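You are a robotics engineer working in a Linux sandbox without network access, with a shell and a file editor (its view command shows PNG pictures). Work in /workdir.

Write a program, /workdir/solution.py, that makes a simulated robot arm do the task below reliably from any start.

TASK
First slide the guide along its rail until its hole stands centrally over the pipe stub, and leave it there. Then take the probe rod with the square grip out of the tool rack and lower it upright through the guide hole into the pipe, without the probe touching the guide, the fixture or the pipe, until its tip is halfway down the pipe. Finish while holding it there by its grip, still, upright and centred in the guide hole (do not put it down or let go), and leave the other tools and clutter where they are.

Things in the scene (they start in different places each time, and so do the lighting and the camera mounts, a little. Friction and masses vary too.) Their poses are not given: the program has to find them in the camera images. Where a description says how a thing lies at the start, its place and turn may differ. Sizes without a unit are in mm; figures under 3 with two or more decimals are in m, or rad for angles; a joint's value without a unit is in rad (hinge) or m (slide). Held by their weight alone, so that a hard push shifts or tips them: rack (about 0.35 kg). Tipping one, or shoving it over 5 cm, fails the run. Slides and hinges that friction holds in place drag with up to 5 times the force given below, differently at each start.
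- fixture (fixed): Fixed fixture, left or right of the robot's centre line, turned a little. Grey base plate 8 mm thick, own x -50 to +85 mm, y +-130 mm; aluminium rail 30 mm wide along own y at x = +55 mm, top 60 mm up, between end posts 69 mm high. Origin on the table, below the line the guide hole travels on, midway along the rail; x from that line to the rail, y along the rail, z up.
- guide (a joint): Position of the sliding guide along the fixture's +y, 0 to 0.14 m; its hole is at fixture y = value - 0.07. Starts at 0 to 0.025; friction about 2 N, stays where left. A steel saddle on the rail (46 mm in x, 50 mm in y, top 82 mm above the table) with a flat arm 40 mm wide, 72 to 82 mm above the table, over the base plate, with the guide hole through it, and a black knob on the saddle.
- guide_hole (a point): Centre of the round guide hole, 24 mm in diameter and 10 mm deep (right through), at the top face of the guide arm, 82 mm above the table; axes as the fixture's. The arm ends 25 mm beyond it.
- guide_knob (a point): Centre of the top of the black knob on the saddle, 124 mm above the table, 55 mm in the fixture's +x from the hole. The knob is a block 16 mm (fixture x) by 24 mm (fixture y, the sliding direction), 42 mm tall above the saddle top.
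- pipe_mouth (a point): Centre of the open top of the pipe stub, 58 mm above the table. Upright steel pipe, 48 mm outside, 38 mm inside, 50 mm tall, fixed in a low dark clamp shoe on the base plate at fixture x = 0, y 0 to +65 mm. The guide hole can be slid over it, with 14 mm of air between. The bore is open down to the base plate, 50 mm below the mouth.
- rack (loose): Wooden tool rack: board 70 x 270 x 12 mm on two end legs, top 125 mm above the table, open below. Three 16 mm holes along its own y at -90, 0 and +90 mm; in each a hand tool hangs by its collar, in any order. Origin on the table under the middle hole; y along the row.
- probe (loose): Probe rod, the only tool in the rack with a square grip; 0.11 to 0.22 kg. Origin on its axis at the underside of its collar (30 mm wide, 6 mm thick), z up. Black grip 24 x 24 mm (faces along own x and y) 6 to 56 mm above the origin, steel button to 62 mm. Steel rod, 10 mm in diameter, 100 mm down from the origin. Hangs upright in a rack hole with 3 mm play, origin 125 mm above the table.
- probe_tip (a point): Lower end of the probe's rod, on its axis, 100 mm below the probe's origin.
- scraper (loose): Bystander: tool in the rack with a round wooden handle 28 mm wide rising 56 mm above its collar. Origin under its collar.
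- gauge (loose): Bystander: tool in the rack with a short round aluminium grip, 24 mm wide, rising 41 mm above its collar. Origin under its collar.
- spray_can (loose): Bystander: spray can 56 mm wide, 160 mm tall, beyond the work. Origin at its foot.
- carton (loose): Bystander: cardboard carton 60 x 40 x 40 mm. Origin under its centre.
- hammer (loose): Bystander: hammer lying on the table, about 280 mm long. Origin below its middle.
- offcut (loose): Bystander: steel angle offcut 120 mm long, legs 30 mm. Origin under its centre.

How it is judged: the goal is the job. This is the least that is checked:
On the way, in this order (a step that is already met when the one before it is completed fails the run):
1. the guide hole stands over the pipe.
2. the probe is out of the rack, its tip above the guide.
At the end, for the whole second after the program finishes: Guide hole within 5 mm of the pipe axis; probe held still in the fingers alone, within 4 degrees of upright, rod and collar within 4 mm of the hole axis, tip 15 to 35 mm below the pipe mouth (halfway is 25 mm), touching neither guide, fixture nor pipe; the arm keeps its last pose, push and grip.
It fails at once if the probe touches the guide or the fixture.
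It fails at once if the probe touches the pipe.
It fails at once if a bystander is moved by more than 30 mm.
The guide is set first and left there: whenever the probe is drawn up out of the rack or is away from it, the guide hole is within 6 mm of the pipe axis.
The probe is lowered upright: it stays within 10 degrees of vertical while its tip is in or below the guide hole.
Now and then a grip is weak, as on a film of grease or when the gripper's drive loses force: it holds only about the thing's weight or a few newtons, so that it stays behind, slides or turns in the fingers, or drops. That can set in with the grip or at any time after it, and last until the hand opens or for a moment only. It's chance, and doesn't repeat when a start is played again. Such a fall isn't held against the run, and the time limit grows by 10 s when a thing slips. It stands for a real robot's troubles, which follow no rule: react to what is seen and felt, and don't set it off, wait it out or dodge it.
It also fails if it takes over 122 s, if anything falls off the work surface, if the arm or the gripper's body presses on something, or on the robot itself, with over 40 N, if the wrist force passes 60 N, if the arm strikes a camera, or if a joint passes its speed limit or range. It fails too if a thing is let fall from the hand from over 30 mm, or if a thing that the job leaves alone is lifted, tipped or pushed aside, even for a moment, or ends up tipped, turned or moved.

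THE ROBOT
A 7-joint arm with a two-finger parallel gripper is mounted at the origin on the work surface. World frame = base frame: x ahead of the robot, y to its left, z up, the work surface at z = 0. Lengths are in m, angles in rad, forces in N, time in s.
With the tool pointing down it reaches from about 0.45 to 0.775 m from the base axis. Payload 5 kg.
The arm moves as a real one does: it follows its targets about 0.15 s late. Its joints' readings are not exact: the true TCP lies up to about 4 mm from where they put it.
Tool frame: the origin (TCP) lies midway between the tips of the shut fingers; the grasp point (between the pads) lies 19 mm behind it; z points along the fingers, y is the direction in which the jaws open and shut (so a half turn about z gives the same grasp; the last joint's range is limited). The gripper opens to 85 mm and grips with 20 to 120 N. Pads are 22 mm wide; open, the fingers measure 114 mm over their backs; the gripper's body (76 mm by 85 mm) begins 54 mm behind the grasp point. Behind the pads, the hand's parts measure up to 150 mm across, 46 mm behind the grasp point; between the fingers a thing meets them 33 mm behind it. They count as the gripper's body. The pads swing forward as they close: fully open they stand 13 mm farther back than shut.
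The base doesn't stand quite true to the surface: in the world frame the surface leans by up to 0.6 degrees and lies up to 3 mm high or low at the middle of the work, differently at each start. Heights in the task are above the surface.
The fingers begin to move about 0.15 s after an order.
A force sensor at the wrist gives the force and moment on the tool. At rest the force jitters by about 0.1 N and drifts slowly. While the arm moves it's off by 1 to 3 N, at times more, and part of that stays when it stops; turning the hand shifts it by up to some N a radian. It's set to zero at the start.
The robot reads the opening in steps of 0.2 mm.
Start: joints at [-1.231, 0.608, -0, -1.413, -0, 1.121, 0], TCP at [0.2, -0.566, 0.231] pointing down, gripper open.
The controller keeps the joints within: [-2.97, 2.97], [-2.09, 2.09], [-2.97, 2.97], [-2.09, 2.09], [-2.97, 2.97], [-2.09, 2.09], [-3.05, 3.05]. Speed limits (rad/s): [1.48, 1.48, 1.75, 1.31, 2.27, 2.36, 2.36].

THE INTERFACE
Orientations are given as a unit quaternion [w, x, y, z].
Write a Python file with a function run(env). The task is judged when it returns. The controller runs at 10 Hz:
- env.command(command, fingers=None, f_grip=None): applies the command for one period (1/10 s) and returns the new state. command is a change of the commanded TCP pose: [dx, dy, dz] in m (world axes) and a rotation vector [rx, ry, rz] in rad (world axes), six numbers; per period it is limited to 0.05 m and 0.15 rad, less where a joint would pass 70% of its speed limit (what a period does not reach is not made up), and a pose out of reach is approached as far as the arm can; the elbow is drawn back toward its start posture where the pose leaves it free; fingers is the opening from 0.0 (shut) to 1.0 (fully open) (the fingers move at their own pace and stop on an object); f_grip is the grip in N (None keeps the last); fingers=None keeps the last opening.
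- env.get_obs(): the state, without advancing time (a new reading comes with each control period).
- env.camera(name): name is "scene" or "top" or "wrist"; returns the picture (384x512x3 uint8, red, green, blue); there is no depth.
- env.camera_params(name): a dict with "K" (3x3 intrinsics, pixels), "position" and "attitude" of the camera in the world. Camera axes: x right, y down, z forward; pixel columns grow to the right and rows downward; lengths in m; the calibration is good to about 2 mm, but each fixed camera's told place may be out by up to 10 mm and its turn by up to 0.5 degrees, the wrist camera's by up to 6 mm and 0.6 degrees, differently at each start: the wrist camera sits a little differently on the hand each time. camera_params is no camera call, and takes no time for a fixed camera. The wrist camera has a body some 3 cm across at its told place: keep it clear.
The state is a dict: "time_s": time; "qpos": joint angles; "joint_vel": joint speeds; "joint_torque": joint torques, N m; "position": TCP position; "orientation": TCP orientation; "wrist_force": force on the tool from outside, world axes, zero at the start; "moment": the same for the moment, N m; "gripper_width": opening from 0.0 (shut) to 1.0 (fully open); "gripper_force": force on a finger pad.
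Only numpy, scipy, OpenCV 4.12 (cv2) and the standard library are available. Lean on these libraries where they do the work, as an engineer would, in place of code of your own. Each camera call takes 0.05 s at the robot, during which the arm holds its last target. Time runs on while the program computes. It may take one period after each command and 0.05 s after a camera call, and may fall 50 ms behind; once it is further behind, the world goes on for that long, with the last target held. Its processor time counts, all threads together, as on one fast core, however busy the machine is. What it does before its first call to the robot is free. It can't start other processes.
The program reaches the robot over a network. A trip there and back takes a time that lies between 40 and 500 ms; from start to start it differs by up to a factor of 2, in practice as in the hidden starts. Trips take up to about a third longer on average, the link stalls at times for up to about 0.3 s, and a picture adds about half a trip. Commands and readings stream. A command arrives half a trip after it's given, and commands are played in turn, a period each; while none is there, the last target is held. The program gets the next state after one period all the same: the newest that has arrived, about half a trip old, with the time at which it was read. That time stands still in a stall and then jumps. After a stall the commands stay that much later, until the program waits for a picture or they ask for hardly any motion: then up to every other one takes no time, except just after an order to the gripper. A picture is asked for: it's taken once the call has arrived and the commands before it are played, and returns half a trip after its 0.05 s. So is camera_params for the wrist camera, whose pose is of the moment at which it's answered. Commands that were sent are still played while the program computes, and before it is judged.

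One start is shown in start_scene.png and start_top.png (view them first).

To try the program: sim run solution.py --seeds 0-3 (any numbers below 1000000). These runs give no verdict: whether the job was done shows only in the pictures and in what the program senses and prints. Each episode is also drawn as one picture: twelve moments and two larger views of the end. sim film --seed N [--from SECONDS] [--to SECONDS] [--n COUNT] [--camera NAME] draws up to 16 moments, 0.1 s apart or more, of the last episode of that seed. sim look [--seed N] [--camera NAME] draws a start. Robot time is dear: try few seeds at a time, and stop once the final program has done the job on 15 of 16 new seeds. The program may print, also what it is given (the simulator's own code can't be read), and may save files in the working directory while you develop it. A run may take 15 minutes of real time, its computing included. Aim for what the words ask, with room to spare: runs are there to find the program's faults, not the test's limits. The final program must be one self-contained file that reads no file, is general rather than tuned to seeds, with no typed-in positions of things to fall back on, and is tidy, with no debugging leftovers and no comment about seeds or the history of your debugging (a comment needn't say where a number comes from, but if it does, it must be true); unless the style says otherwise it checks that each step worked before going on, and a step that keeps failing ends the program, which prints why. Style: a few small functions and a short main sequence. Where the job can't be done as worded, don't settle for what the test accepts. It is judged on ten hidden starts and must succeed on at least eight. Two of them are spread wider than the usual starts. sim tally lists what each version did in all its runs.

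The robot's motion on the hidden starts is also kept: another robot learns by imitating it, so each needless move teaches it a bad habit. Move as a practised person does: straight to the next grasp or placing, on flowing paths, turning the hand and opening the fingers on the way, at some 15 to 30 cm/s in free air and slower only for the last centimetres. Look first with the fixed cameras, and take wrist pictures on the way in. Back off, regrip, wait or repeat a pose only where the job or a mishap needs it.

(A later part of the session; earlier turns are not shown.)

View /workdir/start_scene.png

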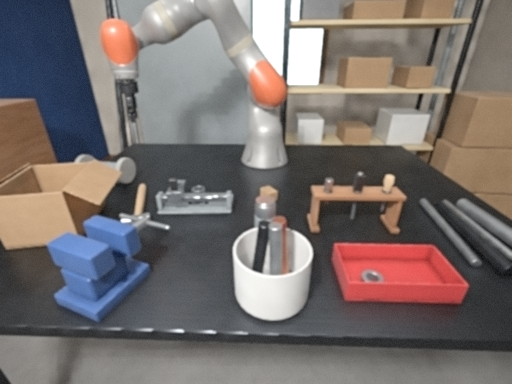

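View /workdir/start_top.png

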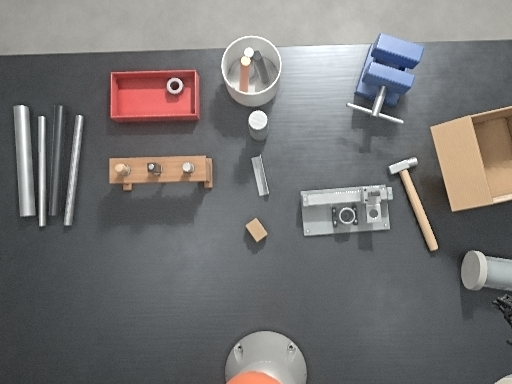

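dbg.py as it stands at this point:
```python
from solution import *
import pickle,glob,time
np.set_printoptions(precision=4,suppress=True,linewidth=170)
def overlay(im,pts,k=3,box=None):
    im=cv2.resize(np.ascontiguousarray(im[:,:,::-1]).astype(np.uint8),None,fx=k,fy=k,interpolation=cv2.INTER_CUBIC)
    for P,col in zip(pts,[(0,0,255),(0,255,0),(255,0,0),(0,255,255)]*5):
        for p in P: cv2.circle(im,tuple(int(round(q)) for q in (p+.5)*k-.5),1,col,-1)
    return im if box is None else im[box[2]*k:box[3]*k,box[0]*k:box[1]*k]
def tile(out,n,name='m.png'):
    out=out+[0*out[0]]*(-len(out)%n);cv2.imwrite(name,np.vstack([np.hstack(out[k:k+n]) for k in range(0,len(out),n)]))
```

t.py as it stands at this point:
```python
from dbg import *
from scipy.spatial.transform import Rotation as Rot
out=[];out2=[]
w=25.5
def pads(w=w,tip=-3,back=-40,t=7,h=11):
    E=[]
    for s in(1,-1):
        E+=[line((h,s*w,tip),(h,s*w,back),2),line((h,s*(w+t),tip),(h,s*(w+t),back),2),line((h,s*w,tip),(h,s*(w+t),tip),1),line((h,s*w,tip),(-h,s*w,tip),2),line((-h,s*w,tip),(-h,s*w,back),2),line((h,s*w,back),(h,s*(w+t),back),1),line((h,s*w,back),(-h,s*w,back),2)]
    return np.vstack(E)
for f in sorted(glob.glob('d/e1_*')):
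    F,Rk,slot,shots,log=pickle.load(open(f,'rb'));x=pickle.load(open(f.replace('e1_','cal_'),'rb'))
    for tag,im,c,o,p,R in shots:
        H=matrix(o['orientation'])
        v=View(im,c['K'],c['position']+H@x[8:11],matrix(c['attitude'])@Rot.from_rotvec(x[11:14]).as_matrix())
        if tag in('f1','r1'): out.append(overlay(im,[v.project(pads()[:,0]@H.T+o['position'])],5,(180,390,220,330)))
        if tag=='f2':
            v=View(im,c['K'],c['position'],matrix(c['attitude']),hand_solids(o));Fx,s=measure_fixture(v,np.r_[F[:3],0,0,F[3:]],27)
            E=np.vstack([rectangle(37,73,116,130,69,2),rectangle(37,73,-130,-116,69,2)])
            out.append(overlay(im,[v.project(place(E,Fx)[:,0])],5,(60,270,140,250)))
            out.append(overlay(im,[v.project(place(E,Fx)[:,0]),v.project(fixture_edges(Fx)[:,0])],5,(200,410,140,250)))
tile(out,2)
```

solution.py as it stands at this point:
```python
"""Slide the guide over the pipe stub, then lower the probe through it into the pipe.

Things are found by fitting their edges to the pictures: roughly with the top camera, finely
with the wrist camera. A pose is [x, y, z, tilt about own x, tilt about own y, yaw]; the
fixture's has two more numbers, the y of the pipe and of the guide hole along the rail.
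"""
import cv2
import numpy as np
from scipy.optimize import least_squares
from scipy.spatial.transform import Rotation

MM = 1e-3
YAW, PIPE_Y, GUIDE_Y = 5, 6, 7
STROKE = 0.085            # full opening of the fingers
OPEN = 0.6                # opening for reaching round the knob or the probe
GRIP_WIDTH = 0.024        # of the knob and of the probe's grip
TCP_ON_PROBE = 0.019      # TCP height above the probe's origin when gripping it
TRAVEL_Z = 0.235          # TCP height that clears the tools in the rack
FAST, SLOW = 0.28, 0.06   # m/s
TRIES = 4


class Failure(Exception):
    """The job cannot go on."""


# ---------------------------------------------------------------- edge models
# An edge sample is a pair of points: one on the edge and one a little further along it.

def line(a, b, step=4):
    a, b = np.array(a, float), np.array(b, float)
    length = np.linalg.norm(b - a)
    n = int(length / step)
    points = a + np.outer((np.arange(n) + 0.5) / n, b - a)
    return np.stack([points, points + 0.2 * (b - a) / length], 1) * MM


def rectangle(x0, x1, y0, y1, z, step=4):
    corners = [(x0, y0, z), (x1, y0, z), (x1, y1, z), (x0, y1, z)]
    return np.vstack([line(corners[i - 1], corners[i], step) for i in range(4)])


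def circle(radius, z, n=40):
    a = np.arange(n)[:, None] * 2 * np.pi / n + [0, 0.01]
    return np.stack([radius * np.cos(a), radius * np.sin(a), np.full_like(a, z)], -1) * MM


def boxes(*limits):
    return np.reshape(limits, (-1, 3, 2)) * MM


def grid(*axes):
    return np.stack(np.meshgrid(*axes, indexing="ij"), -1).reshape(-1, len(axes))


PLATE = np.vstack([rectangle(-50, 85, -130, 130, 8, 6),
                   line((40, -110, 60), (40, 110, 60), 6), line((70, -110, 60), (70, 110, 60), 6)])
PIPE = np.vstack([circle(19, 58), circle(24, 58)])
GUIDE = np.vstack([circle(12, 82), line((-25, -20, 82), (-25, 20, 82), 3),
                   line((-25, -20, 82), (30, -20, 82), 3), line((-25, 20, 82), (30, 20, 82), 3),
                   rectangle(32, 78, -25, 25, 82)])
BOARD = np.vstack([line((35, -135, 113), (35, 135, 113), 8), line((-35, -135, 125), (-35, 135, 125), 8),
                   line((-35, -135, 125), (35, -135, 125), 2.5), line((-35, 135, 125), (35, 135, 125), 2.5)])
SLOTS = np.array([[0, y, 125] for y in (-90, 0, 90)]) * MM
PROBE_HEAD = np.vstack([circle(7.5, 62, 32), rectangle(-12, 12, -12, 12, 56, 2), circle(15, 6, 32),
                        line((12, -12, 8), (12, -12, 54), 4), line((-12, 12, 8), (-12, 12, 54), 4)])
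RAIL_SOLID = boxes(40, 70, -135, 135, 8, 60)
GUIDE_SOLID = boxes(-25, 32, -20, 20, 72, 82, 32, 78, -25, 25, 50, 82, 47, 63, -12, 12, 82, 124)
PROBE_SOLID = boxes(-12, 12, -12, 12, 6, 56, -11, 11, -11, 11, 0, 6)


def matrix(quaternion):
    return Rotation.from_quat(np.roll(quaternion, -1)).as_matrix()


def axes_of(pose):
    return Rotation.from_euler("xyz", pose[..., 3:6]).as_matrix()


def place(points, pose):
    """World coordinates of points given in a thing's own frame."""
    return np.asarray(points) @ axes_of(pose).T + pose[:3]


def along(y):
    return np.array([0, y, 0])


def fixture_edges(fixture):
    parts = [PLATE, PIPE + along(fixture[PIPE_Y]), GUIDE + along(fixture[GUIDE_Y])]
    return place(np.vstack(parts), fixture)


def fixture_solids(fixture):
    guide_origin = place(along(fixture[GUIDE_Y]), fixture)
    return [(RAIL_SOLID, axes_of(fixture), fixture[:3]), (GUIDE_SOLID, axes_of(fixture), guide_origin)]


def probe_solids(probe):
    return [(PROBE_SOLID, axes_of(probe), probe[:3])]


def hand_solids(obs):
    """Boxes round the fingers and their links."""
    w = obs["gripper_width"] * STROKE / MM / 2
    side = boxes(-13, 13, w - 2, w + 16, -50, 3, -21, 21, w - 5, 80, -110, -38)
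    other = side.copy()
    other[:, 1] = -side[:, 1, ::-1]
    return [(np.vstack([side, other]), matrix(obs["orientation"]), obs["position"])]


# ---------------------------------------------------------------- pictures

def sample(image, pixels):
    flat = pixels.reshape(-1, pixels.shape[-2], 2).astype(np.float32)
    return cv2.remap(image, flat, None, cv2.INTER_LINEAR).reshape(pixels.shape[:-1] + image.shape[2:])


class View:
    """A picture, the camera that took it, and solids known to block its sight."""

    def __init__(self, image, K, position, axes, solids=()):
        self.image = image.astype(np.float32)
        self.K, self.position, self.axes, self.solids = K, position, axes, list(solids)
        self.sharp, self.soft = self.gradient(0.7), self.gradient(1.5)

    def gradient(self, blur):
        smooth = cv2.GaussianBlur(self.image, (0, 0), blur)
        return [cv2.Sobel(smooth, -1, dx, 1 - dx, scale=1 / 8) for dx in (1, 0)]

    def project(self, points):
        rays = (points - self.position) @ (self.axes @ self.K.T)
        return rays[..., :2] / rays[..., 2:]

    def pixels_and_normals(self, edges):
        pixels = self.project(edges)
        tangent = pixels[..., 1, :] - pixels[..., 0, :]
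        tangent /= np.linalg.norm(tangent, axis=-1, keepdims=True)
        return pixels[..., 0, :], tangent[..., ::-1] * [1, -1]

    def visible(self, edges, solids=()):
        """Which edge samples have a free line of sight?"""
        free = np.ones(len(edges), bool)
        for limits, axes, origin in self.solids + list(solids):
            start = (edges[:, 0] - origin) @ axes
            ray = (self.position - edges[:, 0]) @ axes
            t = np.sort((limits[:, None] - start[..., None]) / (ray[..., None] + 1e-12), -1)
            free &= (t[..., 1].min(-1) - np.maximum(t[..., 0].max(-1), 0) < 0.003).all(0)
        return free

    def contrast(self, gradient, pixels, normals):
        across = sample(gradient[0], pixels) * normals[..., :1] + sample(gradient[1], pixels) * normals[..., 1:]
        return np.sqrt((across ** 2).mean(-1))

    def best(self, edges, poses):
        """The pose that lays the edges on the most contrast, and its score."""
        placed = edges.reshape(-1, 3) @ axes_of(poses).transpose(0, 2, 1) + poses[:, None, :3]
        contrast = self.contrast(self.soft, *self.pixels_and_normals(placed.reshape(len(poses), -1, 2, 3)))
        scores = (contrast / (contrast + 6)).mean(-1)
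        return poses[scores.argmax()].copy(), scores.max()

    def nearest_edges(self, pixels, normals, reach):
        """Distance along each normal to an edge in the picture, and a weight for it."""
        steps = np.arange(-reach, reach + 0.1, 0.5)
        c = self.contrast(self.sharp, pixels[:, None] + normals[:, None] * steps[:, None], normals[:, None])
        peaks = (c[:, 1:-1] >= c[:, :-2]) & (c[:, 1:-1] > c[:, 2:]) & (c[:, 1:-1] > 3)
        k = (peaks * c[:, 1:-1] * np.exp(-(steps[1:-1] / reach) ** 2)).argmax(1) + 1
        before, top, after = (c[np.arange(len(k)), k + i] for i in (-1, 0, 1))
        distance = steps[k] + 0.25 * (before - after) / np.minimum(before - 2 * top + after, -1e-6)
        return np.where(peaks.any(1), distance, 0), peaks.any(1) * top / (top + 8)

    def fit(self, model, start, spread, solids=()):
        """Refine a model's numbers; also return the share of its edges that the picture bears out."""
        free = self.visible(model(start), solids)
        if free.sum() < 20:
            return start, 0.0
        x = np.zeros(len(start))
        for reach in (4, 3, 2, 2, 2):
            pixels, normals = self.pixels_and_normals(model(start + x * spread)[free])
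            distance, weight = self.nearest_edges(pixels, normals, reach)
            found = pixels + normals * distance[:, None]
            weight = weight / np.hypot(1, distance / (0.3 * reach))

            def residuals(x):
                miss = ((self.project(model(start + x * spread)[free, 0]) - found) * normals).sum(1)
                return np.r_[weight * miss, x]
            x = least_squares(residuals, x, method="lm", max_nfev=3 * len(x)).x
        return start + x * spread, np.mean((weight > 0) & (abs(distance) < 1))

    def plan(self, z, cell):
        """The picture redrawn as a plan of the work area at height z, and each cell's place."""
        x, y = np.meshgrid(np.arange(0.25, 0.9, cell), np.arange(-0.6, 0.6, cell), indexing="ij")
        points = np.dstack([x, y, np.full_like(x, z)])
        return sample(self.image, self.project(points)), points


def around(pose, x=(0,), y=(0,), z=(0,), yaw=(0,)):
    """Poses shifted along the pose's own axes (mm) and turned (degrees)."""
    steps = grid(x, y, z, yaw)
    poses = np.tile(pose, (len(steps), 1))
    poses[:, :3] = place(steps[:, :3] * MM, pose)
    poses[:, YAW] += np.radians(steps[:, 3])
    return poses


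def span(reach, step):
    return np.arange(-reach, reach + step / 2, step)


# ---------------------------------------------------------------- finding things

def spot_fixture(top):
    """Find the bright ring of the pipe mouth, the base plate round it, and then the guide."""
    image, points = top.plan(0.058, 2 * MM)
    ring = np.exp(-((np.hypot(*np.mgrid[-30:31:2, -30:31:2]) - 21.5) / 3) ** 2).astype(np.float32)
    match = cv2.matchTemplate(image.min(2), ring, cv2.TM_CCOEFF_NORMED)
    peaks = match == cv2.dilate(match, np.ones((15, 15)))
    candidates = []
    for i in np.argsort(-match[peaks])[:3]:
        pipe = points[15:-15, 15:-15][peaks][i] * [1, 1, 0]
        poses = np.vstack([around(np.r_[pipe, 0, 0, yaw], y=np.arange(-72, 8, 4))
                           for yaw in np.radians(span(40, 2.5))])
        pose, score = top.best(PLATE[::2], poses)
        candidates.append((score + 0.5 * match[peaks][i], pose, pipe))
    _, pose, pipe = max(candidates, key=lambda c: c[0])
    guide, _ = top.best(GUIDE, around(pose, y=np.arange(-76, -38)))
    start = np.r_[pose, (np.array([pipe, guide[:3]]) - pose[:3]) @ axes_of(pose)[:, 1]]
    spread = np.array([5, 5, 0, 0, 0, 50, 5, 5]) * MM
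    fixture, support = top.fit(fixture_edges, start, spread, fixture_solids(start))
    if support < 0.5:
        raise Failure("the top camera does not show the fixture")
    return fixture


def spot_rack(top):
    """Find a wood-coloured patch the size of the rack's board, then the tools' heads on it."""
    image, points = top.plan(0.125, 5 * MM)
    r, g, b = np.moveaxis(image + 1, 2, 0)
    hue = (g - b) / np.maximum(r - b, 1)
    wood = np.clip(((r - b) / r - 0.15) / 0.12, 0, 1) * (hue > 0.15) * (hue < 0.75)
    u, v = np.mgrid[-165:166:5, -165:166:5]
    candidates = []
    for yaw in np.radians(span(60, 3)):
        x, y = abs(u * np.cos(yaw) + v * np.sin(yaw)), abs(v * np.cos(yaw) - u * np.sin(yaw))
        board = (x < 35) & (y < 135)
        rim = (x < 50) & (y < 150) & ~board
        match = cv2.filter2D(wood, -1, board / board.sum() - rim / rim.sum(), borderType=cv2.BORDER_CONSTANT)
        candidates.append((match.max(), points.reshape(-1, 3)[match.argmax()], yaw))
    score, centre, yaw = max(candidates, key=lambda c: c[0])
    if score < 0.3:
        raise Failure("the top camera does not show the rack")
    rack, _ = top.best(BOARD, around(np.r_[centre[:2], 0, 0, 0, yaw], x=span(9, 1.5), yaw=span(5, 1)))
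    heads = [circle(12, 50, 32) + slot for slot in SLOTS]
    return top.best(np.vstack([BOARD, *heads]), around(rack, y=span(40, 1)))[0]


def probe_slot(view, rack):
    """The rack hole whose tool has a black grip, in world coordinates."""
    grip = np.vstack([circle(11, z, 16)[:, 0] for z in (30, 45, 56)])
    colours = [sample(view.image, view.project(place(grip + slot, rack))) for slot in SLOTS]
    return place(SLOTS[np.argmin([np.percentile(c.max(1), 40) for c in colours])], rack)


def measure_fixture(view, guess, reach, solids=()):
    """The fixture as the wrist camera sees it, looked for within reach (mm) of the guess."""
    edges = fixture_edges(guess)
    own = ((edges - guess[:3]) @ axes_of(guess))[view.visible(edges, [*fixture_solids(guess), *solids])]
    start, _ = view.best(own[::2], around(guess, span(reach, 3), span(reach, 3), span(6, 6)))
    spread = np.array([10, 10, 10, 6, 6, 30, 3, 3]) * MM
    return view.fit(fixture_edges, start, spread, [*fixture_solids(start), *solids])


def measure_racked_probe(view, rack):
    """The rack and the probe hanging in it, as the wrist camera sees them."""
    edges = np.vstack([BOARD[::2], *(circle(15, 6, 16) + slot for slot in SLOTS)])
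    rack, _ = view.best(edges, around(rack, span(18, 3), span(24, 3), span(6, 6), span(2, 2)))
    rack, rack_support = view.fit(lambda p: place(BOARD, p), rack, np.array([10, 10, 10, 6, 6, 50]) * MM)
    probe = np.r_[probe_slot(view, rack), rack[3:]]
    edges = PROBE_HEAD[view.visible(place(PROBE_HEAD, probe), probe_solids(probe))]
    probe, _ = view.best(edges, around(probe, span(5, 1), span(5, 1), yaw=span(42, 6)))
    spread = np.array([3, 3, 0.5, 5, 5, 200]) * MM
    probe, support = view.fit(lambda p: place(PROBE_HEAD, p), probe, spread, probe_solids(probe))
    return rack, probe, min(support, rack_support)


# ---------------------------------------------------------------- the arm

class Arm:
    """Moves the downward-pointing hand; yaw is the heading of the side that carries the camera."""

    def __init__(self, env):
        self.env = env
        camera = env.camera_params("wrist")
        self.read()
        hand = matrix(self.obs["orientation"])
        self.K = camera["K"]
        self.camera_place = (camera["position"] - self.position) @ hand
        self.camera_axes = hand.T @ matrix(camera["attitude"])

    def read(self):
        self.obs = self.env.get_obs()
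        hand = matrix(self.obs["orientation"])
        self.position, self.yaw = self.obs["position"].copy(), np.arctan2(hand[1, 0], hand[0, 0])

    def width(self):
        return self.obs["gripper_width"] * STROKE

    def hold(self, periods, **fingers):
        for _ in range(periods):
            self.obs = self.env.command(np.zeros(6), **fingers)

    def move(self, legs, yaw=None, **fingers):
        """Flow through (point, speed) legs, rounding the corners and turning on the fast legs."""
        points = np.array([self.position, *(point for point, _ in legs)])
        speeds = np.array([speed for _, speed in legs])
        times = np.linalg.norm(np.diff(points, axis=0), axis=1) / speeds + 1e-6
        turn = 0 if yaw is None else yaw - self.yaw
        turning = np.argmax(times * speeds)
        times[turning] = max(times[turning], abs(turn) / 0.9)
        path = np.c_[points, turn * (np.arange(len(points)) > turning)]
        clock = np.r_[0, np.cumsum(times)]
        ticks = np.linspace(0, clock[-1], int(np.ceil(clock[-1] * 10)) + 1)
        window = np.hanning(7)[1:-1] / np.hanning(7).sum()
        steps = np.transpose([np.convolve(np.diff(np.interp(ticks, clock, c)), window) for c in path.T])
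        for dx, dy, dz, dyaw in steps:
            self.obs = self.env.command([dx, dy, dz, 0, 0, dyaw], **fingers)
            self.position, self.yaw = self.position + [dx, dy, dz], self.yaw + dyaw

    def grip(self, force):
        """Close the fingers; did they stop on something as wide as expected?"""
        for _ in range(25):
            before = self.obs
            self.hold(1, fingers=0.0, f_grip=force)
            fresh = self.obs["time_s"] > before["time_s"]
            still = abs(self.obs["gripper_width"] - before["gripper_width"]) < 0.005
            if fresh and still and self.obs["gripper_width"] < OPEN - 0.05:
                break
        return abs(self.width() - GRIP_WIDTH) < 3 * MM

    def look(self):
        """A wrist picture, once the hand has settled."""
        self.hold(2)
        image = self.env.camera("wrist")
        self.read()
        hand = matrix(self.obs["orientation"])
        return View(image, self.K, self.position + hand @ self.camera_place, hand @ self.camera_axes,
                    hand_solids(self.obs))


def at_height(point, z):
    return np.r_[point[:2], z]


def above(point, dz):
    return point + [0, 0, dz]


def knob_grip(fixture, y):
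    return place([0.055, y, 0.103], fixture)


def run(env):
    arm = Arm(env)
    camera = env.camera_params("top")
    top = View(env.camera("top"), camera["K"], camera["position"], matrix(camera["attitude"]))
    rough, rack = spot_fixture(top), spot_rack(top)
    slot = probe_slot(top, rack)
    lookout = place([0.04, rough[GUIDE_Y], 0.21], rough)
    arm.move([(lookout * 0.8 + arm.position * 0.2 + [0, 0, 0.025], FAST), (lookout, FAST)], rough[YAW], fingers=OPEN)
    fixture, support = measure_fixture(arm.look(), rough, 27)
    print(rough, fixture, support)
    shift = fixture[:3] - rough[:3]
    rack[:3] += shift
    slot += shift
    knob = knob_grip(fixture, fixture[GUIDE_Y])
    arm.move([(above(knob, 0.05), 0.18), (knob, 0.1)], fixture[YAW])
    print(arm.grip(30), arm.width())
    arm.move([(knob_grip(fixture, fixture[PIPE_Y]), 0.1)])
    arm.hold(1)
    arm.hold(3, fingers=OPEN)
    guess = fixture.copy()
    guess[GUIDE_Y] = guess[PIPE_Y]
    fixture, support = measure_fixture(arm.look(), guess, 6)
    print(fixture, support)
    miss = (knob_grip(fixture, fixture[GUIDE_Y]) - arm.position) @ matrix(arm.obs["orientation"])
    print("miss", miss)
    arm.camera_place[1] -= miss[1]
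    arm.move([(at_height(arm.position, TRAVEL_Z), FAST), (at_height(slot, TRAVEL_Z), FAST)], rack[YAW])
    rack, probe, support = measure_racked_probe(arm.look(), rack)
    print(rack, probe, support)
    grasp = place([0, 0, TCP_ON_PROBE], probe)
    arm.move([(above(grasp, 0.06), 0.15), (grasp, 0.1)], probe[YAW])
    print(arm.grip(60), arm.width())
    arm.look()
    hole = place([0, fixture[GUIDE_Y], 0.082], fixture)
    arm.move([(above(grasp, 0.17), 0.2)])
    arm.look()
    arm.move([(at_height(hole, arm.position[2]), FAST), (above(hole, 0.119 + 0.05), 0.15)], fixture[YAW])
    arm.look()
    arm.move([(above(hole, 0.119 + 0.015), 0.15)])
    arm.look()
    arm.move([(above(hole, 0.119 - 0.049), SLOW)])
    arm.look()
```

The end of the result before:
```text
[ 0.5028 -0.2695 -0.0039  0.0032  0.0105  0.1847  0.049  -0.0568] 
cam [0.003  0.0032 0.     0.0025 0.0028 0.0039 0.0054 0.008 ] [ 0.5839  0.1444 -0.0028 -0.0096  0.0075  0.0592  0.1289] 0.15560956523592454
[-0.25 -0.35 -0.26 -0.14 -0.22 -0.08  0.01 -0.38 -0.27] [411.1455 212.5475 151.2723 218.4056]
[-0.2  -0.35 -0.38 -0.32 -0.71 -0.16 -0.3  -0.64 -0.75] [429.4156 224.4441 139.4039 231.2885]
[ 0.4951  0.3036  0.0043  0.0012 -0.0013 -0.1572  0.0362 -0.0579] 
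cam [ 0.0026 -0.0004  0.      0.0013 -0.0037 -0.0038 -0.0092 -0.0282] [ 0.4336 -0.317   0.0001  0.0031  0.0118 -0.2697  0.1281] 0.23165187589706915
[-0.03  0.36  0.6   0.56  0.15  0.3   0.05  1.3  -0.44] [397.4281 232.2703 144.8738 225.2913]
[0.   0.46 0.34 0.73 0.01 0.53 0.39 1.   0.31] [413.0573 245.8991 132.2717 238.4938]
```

```bash
cd /workdir; cat > t.py <<'E'
from dbg import *
from scipy.spatial.transform import Rotation as Rot
def seg(a,b,n):
    a,b=np.array(a,float),np.array(b,float);p=a+np.outer((np.arange(n)+.5)/n,b-a);return np.stack([p,p+.2*(b-a)/np.linalg.norm(b-a)],1)*MM
def pads(g):
    w,tip,back,o,h,i,h2=g
    E=[]
    for s in(1,-1):
        E+=[seg((h,s*i,tip),(h,s*i,back),14),seg((h,s*o,tip),(h,s*o,back),14),seg((h,s*i,tip),(h,s*o,tip),6),seg((h,s*w,tip),(-h2,s*w,tip),14),seg((h,s*i,back),(h,s*o,back),6)]
    E+=[seg((-h2,w,tip),(-h2,w,back),20)]
    return np.vstack(E)
V=[]
for f in sorted(glob.glob('d/e1_*')):
    F,Rk,slot,shots,log=pickle.load(open(f,'rb'));x=pickle.load(open(f.replace('e1_','cal_'),'rb'))
    for tag,im,c,o,p,R in shots:
        H=matrix(o['orientation'])
        v=View(im,c['K'],H.T@(c['position']-o['position'])+x[8:11],H.T@matrix(c['attitude'])@Rot.from_rotvec(x[11:14]).as_matrix())
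        if tag in('f1','r1','f2','r2'): V.append(v)
out=[]
for v in V:
    g,s=v.fit(lambda g:pads(np.r_[g[:4],11,g[4:]]),np.array([25.5,-6.5,-43,32.5,26.5,11]),np.array([1,2,2,1,1,1.]));print(g,s)
    out.append(overlay(v.image,[v.project(pads(np.r_[g[:4],11,g[4:]])[:,0])],5,(195,385,220,320)))
tile(out,2)
E
python3 t.py
```

View /workdir/m.png

```text
[ 25.5348  -5.6582 -41.1506  33.1487  26.2745   9.7244] 0.9453125
[ 25.5472  -5.9861 -41.2361  33.1444  26.283    9.8628] 0.890625
[ 25.6118  -4.9456 -41.3747  33.1441  26.2869  10.0045] 0.8046875
[ 25.6805  -4.6415 -41.3598  33.1541  26.2769  10.1312] 0.8125
[ 25.1936  -6.3078 -43.5032  31.6724  26.4976  10.5416] 0.765625
[ 25.242   -5.2251 -42.4878  31.7561  24.7682  10.7029] 0.7578125
[ 25.263   -5.1667 -41.8526  31.6567  25.3909  11.0922] 0.7734375
[ 25.1487  -6.0349 -41.8731  31.5643  25.5717  10.9336] 0.8359375
```

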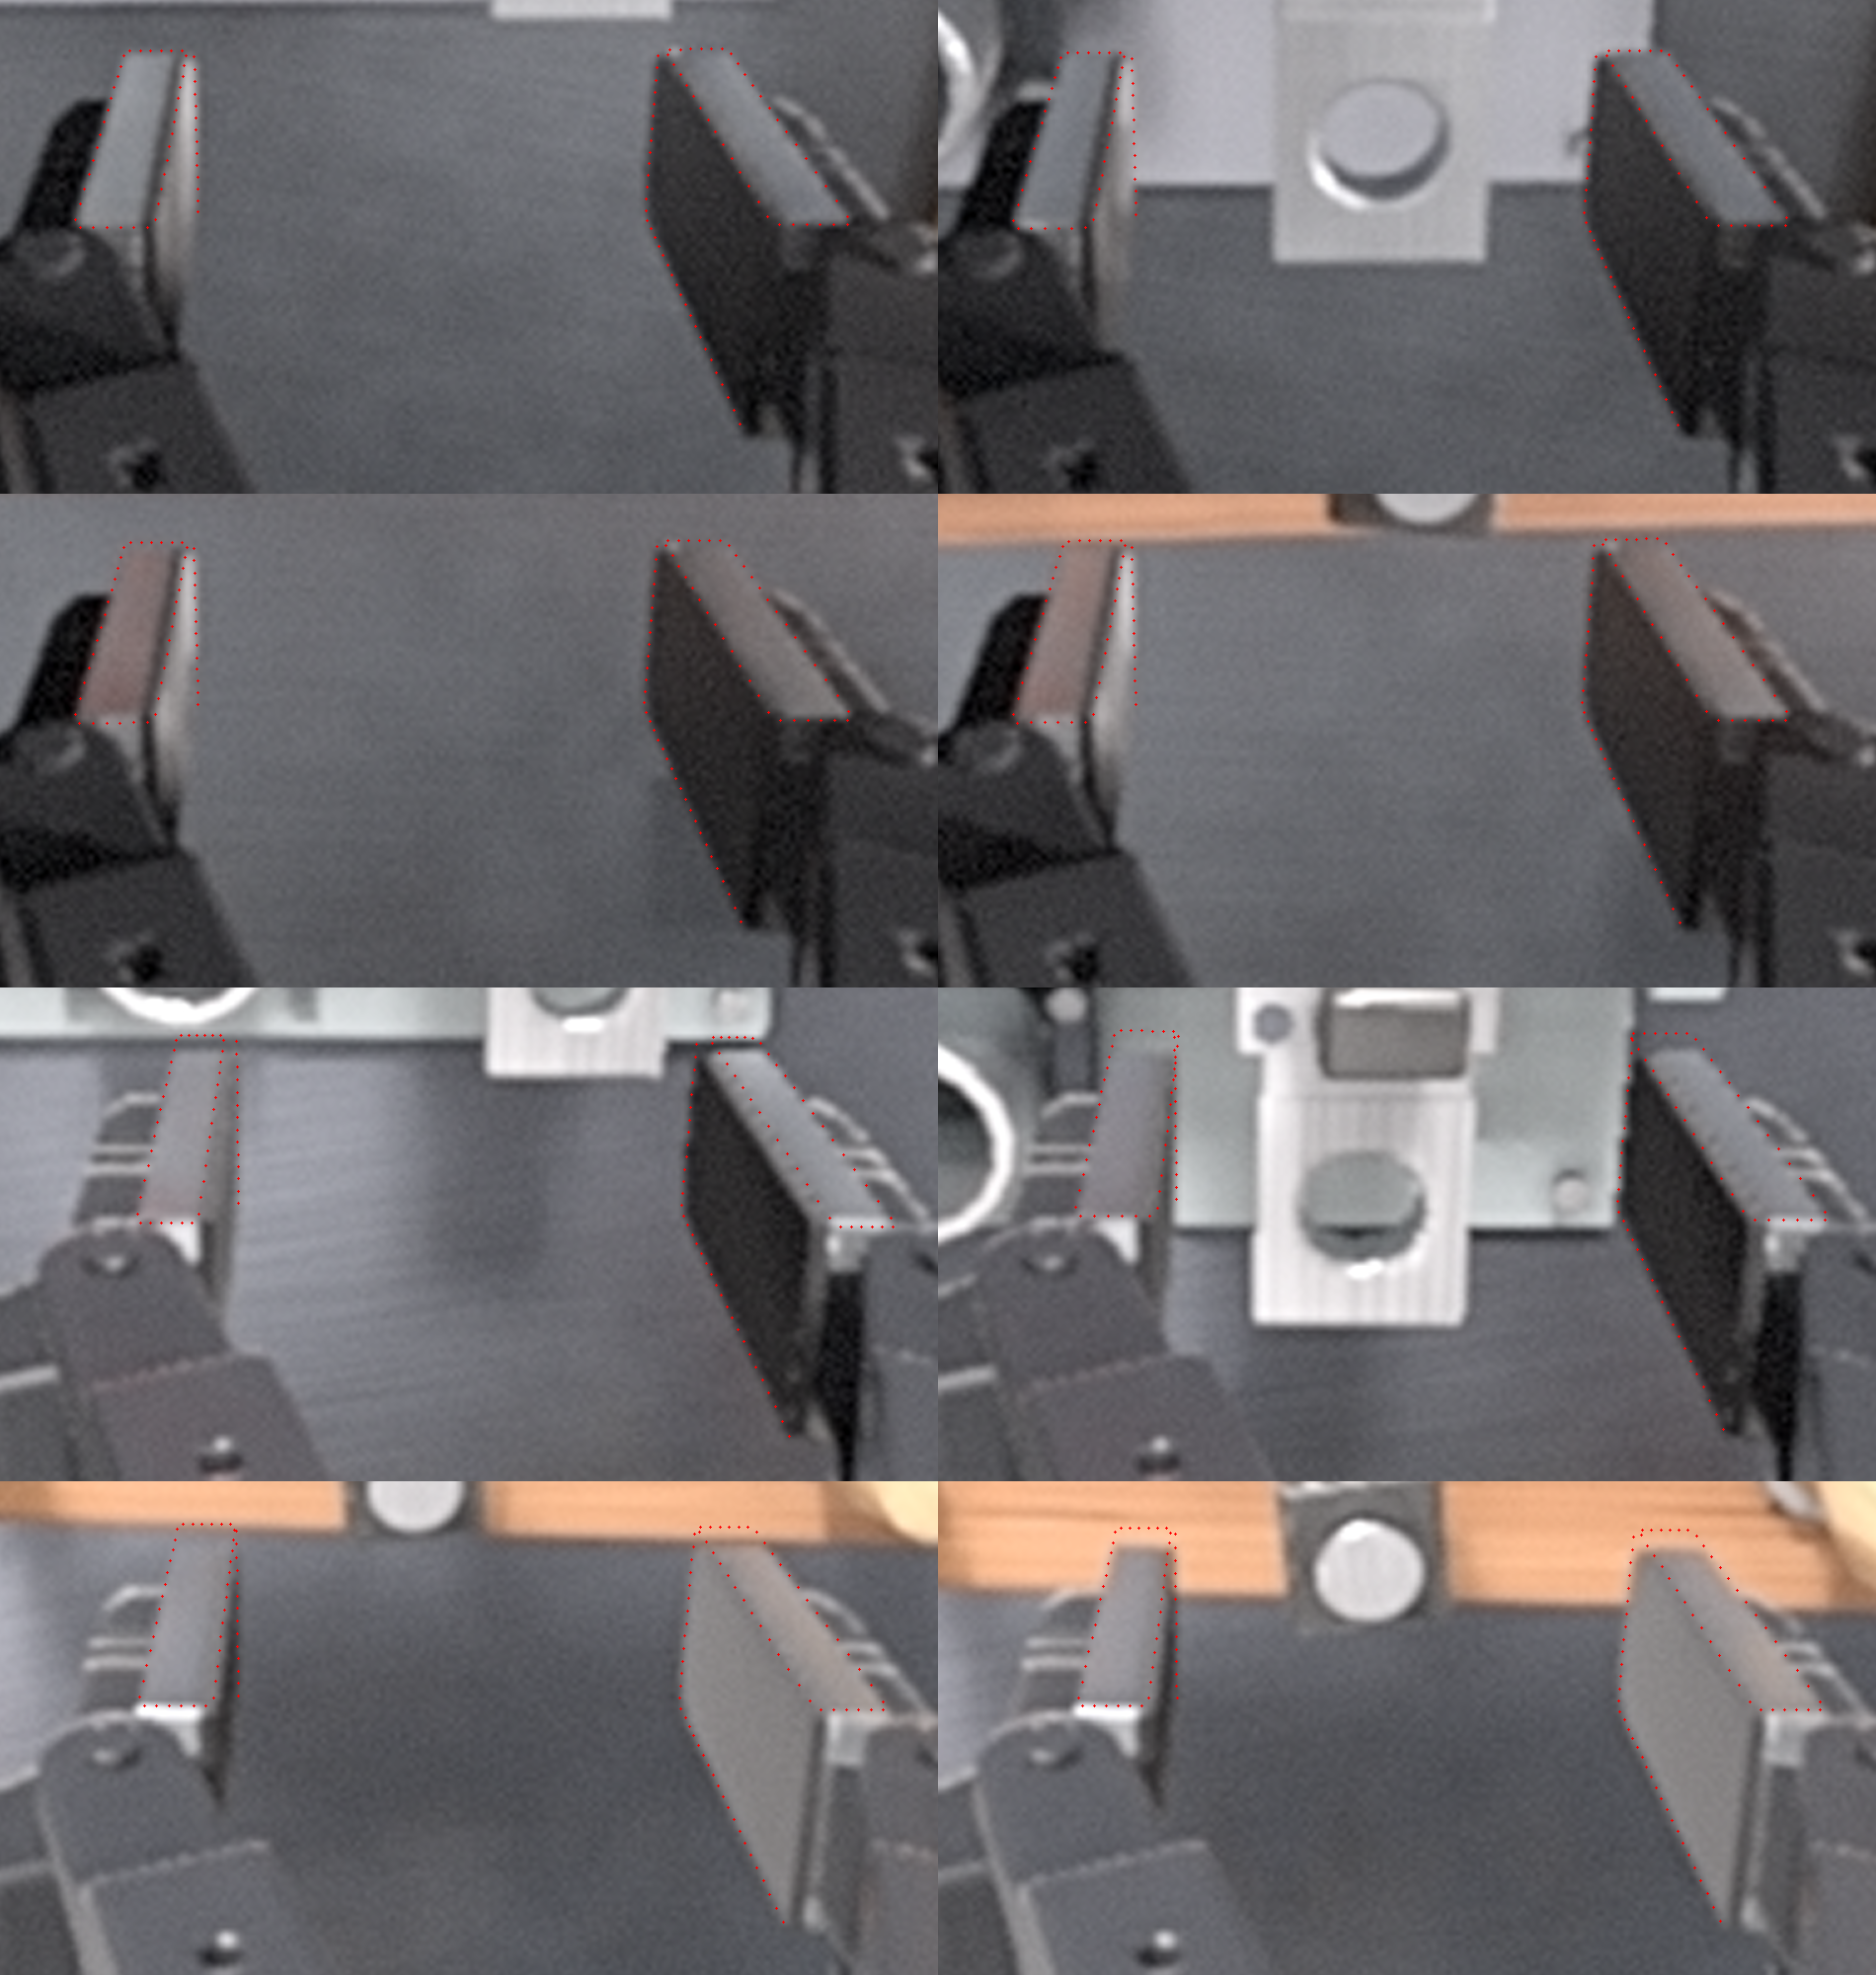

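```bash
cd /workdir; python3 - <<'E'
s=open('solution.py').read()
s=s[:s.index('# ---------------------------------------------------------------- the arm')]
s=s.replace('''PLATE = np.vstack([rectangle(-50, 85, -130, 130, 8, 6),
                   line((40, -110, 60), (40, 110, 60), 6), line((70, -110, 60), (70, 110, 60), 6)])
''','''PLATE = np.vstack([*(line((x, -130, 8), (x, 130, 8), 8) for x in (-50, 85)),
                   *(line((x, -110, 60), (x, 110, 60), 8) for x in (40, 70)),
                   *(line((-50, y, 8), (85, y, 8), 4) for y in (-130, 130)),
                   *(line((38, y, 69), (72, y, 69), 3) for y in (-128.5, 128.5))])
''')
s=s.replace('''RAIL_SOLID = boxes(40, 70, -135, 135, 8, 60)
''','''HELD_PROBE = np.vstack([PROBE_HEAD, line((12, 12, 8), (12, 12, 54)), line((12, -12, 6), (12, 12, 6), 2),
                        *(line((-k, 4.9 * k, -98), (-k, 4.9 * k, -20), 5) for k in (-1, 1)),
                        circle(5, -100, 24)[np.r_[-5:8]]])
PADS = np.vstack([*(rectangle_on_pad(side) for side in (-1, 1)),
                  line((-10.5, -25.5, 5.5), (-10.5, -25.5, 41.5), 1.8)])
RAIL_SOLID = boxes(40, 70, -128, 128, 8, 60)
''')
s=s.replace('''def boxes(*limits):''','''def rectangle_on_pad(side):
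    """Edges of a pad's flank and tip in the hand's frame, at the opening OPEN."""
    corners = [(10.5, side * y, z) for y, z in ((26.3, 5.5), (33, 5.5), (33, 41.5), (26.3, 41.5))]
    flank = [line(corners[i - 1], corners[i], (2.5, 1.1)[i % 2]) for i in range(4)]
    return np.vstack([*flank, line((10.5, side * 25.5, 5.5), (-10.5, side * 25.5, 5.5), 1.5)])


def boxes(*limits):''')
a=s.index('def hand_solids');b=s.index('# ---------------------------------------------------------------- pictures')
s=s[:a]+'''def hand_solids(hand, width):
    """Boxes round the fingers and their links."""
    w = width / MM / 2
    fingers = boxes(-13, 13, w + 0.5, w + 16, -2, 50, -21, 21, w - 3, 80, 42, 110,
                    -13, 13, -w - 16, -w - 0.5, -2, 50, -21, 21, -80, -w + 3, 42, 110)
    return [(fingers, axes_of(hand), hand[:3])]


'''+s[b:]
s=s.replace('''        self.sharp, self.soft =''','''        self.bend = 0.0
        self.sharp, self.soft =''')
s=s.replace('''    def project(self, points):
        rays = (points - self.position) @ (self.axes @ self.K.T)
        return rays[..., :2] / rays[..., 2:]
''','''    def project(self, points):
        rays = (points - self.position) @ self.axes
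        flat = rays[..., :2] / rays[..., 2:]
        flat = flat * (1 + self.bend * (flat[..., :1] ** 2 + flat[..., 1:] ** 2))
        return flat * np.diag(self.K)[:2] + self.K[:2, 2]
''')
a=s.index('    def fit(self');b=s.index('    def plan(')
s=s[:a]+'''    def fit(self, model, start, spread, solids=()):
        """Refine a model's numbers, and the lens's radial bend with them.

        spread is how far each number may plausibly be out. Also returns the share of the
        model's visible edges that the picture bears out.
        """
        free = self.visible(model(start), solids)
        if free.sum() < 20:
            return start, 0.0

        def edges(x):
            self.bend = bend + 0.02 * x[-1]
            return model(start + x[:-1] * spread)[free]

        def residuals(x):
            return np.r_[weight * ((self.project(edges(x)[:, 0]) - found) * normals).sum(1), x]

        x, bend = np.zeros(len(start) + 1), self.bend
        for reach in (4, 3, 2, 2, 2):
            pixels, normals = self.pixels_and_normals(edges(x))
            distance, weight = self.nearest_edges(pixels, normals, reach)
            found = pixels + normals * distance[:, None]
            weight = weight / np.hypot(1, distance / (0.3 * reach))
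            x = least_squares(residuals, x, method="lm", max_nfev=3 * len(x)).x
        return start + x[:-1] * spread, np.mean((weight > 0) & (abs(distance) < 1))

'''+s[b:]
a=s.index('def measure_fixture');b=s.index('def measure_racked_probe')
s=s[:a]+'''def measure_fixture(view, guess, reach, solids=()):
    """The fixture as the wrist camera sees it, looked for within reach (mm) of the guess."""
    edges = np.vstack([PLATE, PIPE + along(guess[PIPE_Y])])
    edges = edges[view.visible(place(edges, guess), [*fixture_solids(guess), *solids])]
    start, _ = view.best(edges[::2], around(guess, span(reach, 3), span(reach, 3), span(6, 6)))
    guide, _ = view.best(GUIDE, around(start, y=np.arange(-76, 76)))
    start[GUIDE_Y] = (guide[:3] - start[:3]) @ axes_of(start)[:, 1]
    spread = np.array([10, 10, 10, 6, 6, 30, 3, 3]) * MM
    return view.fit(fixture_edges, start, spread, [*fixture_solids(start), *solids])


def measure_pads(view, hand):
    """How far from the hand's pose the wrist camera sees the pads, in the hand's axes."""
    start, _ = view.best(PADS, around(hand, span(8, 1), span(8, 1), span(6, 2)))
    seen, support = view.fit(lambda p: place(PADS, p), start, np.array([3, 3, 3, 0, 0, 0]) * MM)
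    return (seen[:3] - hand[:3]) @ axes_of(hand), support


def held_pose(hand, grip):
    """The probe's pose from the hand's and from how it sits: shifted, and tilted about the pads."""
    axes = axes_of(hand) @ axes_of(grip)
    origin = place(grip[..., :3] + [0, 0, PAD_CENTRE], hand) - axes[..., 2] * (PAD_CENTRE + TCP_ON_PROBE)
    return np.concatenate([origin, Rotation.from_matrix(axes).as_euler("xyz")], -1)


def measure_grip(view, hand):
    """How the probe sits in the fingers; it can have slid down, and swung about the jaws' axis."""
    seated = held_pose(hand, np.zeros(6))
    edges = HELD_PROBE[view.visible(place(HELD_PROBE, seated), probe_solids(seated))]
    grips = grid(span(3, 1.5) * MM, [0], np.arange(-36, 5, 2) * MM, [0], np.radians(span(20, 2)), [0])
    poses = held_pose(hand, grips)
    pose, _ = view.best(edges, poses)
    start = grips[(poses == pose).all(1)][0]
    spread = np.array([2, 1, 2, 8, 20, 10]) * MM
    return view.fit(lambda g: place(HELD_PROBE, held_pose(hand, g)), start, spread, probe_solids(pose))


'''+s[b:]
s=s.replace('''TRAVEL_Z = ''','''PAD_CENTRE = 0.019        # height of the pads' centre above the TCP
TRAVEL_Z = ''')
s+='''
def hand_pose(obs):
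    """The hand's frame is the tool's turned to have z up; x is the side that carries the camera."""
    axes = matrix(obs["orientation"]) * [1, -1, -1]
    return np.r_[obs["position"], Rotation.from_matrix(axes).as_euler("xyz")]
'''
open('solution.py','w').write(s)
E
cat >> dbg.py <<'E'
def wview(im,o,off=np.zeros(3)):
    h=hand_pose(o);K=np.array([[274.8679,0,255.9305],[0,274.8679,188.5473],[0,0,1]])
    A=np.diag([1,-1,-1])@Rotation.from_rotvec([-0.22235,-0.2229,1.5585]).as_matrix()
    return View(im,K,place(np.array([.0709,.017,.1429])-off,h),axes_of(h)@A,hand_solids(h,o['gripper_width']*STROKE)),h
E
cat > t.py <<'E'
from dbg import *
for f in sorted(glob.glob('d/e1_*')):
    F,Rk,slot,shots,log=pickle.load(open(f,'rb'))
    for tag,im,c,o,p,R in shots:
        if tag in('f1','r1','f2','r2'):
            v,h=wview(im,o);v.solids=[];off,s=measure_pads(v,h);v,h=wview(im,o,off);print(tag,off*1e3,round(s,2))
            if tag[0]=='f':print('      ',*measure_fixture(v,np.r_[F[:3],0,0,F[3:]],27),v.bend)
            else: print('      ',*measure_racked_probe(v,np.r_[Rk[:3],0,0,Rk[3]]),v.bend)
D=pickle.load(open(glob.glob('d/r000*')[0],'rb'));S=D['shots'];out=[]
v,h=wview(*S[1][1:3]);v.solids=[];off,s=measure_pads(v,h)
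F=np.array([ 0.4985,-0.256,0,0,0,0.1842,0.0481,-0.0576])
for i in (1,2,4,5,6,7,8):
    v,h=wview(*S[i][1:3],off);P=[];sol=[];t=time.process_time()
    if i>3:
        g,s=measure_grip(v,h);print(i,'grip',g*1e3,s,time.process_time()-t);p=held_pose(h,g);sol=probe_solids(p);E=place(HELD_PROBE,p);P.append(v.project(E[v.visible(E,sol),0]))
    if i not in(4,5):
        if i==2:F[7]=F[6]
        F,s=measure_fixture(v,F,27 if i==1 else 6,sol);print(i,F,s,v.bend,'hole',place([0,F[7],.082],F));E=fixture_edges(F);P.append(v.project(E[v.visible(E,sol+fixture_solids(F)),0]))
    if i>1:out.append(overlay(v.image,P,3,(170,380,110,330)))
tile(out,3)
E
python3 t.py
```

View /workdir/m.png

```text
f1 [-2.5047  3.3963 -0.0942] 0.89
       [ 0.502  -0.2685 -0.0015  0.0019  0.0086  0.1893  0.0485 -0.0575] 0.8923884514435696 0.004204312407941513
f2 [-2.5606  3.3734  0.2607] 0.86
       [ 0.5025 -0.269  -0.0009  0.0035  0.0072  0.1885  0.0486 -0.0566] 0.9105960264900662 -0.0051364891162134245
r1 [-2.5123  3.4034 -0.3671] 0.8
       [ 0.5839  0.1457 -0.0008 -0.0003  0.0009  0.0603] [ 0.5863  0.1453  0.1242 -0.0008 -0.0001 -0.0051] 0.75 0.00678744519165706
r2 [-2.5665  3.3966 -0.387 ] 0.86
       [ 0.5839  0.1456 -0.0009 -0.0006  0.0012  0.0621] [ 0.5863  0.1452  0.124  -0.0004  0.0008  0.0126] 0.7586206896551724 0.007587412621424981
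f1 [-5.2278 -1.3558 -1.2832] 0.84
       [ 0.4955  0.3031  0.0009 -0.0014 -0.002  -0.1586  0.0365 -0.0581] 0.8895027624309392 -0.007085189227134766
f2 [-5.2283 -1.1955 -1.5946] 0.84
       [ 0.4966  0.3034  0.0035 -0.0023 -0.0012 -0.1587  0.0354 -0.0587] 0.8133802816901409 -0.038532011685620864
r1 [-5.0961 -1.4743 -3.4867] 0.75
       [ 0.4357 -0.3177  0.0001 -0.0001  0.0011 -0.2733] [ 0.4361 -0.3181  0.125   0.0005  0.0014 -0.0785] 0.7452830188679245 -0.009298160404324619
r2 [-5.4701 -1.4464 -1.6199] 0.79
       [ 0.4361 -0.3177 -0.0016  0.0004  0.0019 -0.2723] [ 0.4367 -0.3181  0.1233  0.0011  0.0019 -0.0737] 0.6792452830188679 -0.012916670269928696
1 [ 0.5025 -0.2686 -0.001   0.0045  0.0081  0.1881  0.0489 -0.0567] 0.8689839572192514 0.001610198226444319 hole [ 0.5138 -0.3246  0.0807]
2 [ 0.5028 -0.2695 -0.001   0.005   0.0142  0.1915  0.0498  0.053 ] 0.7184873949579832 8.675453336970037e-05 hole [ 0.494  -0.2177  0.0813]
4 grip [  0.501    0.2153 -33.605    0.7536 286.5813  -0.1302] 0.3983050847457627 0.25145445199999994
5 grip [-2.3244  0.3591 -7.5112  1.7872 20.2115  0.7487] 0.5772357723577236 0.2274740289999997
6 grip [-0.6026 -0.2508 -4.061  -0.3975 11.4887  0.7633] 0.664 0.23204370300000043
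6 [ 0.502  -0.2685 -0.0019  0.0038  0.0151  0.1888  0.0487  0.0526] 0.84 -0.0013196690611086894 hole [ 0.4934 -0.2169  0.0803]
7 grip [-0.5538 -0.2163 -4.0801  0.8993  9.0869  0.9963] 0.72 0.2797095970000001
7 [ 0.5022 -0.2686 -0.0013  0.0032  0.0161  0.1889  0.049   0.0526] 0.8722741433021807 -0.0055069095052215225 hole [ 0.4936 -0.2169  0.0809]
8 grip [-2.6316 -0.4291 -7.8074  1.0108 -3.0553  1.941 ] 0.472 0.22129492100000014
8 [ 0.5026 -0.2687 -0.0015  0.0017  0.0177  0.1898  0.0488  0.0527] 0.8540925266903915 -0.004922722977924062 hole [ 0.4941 -0.2168  0.0806]
```

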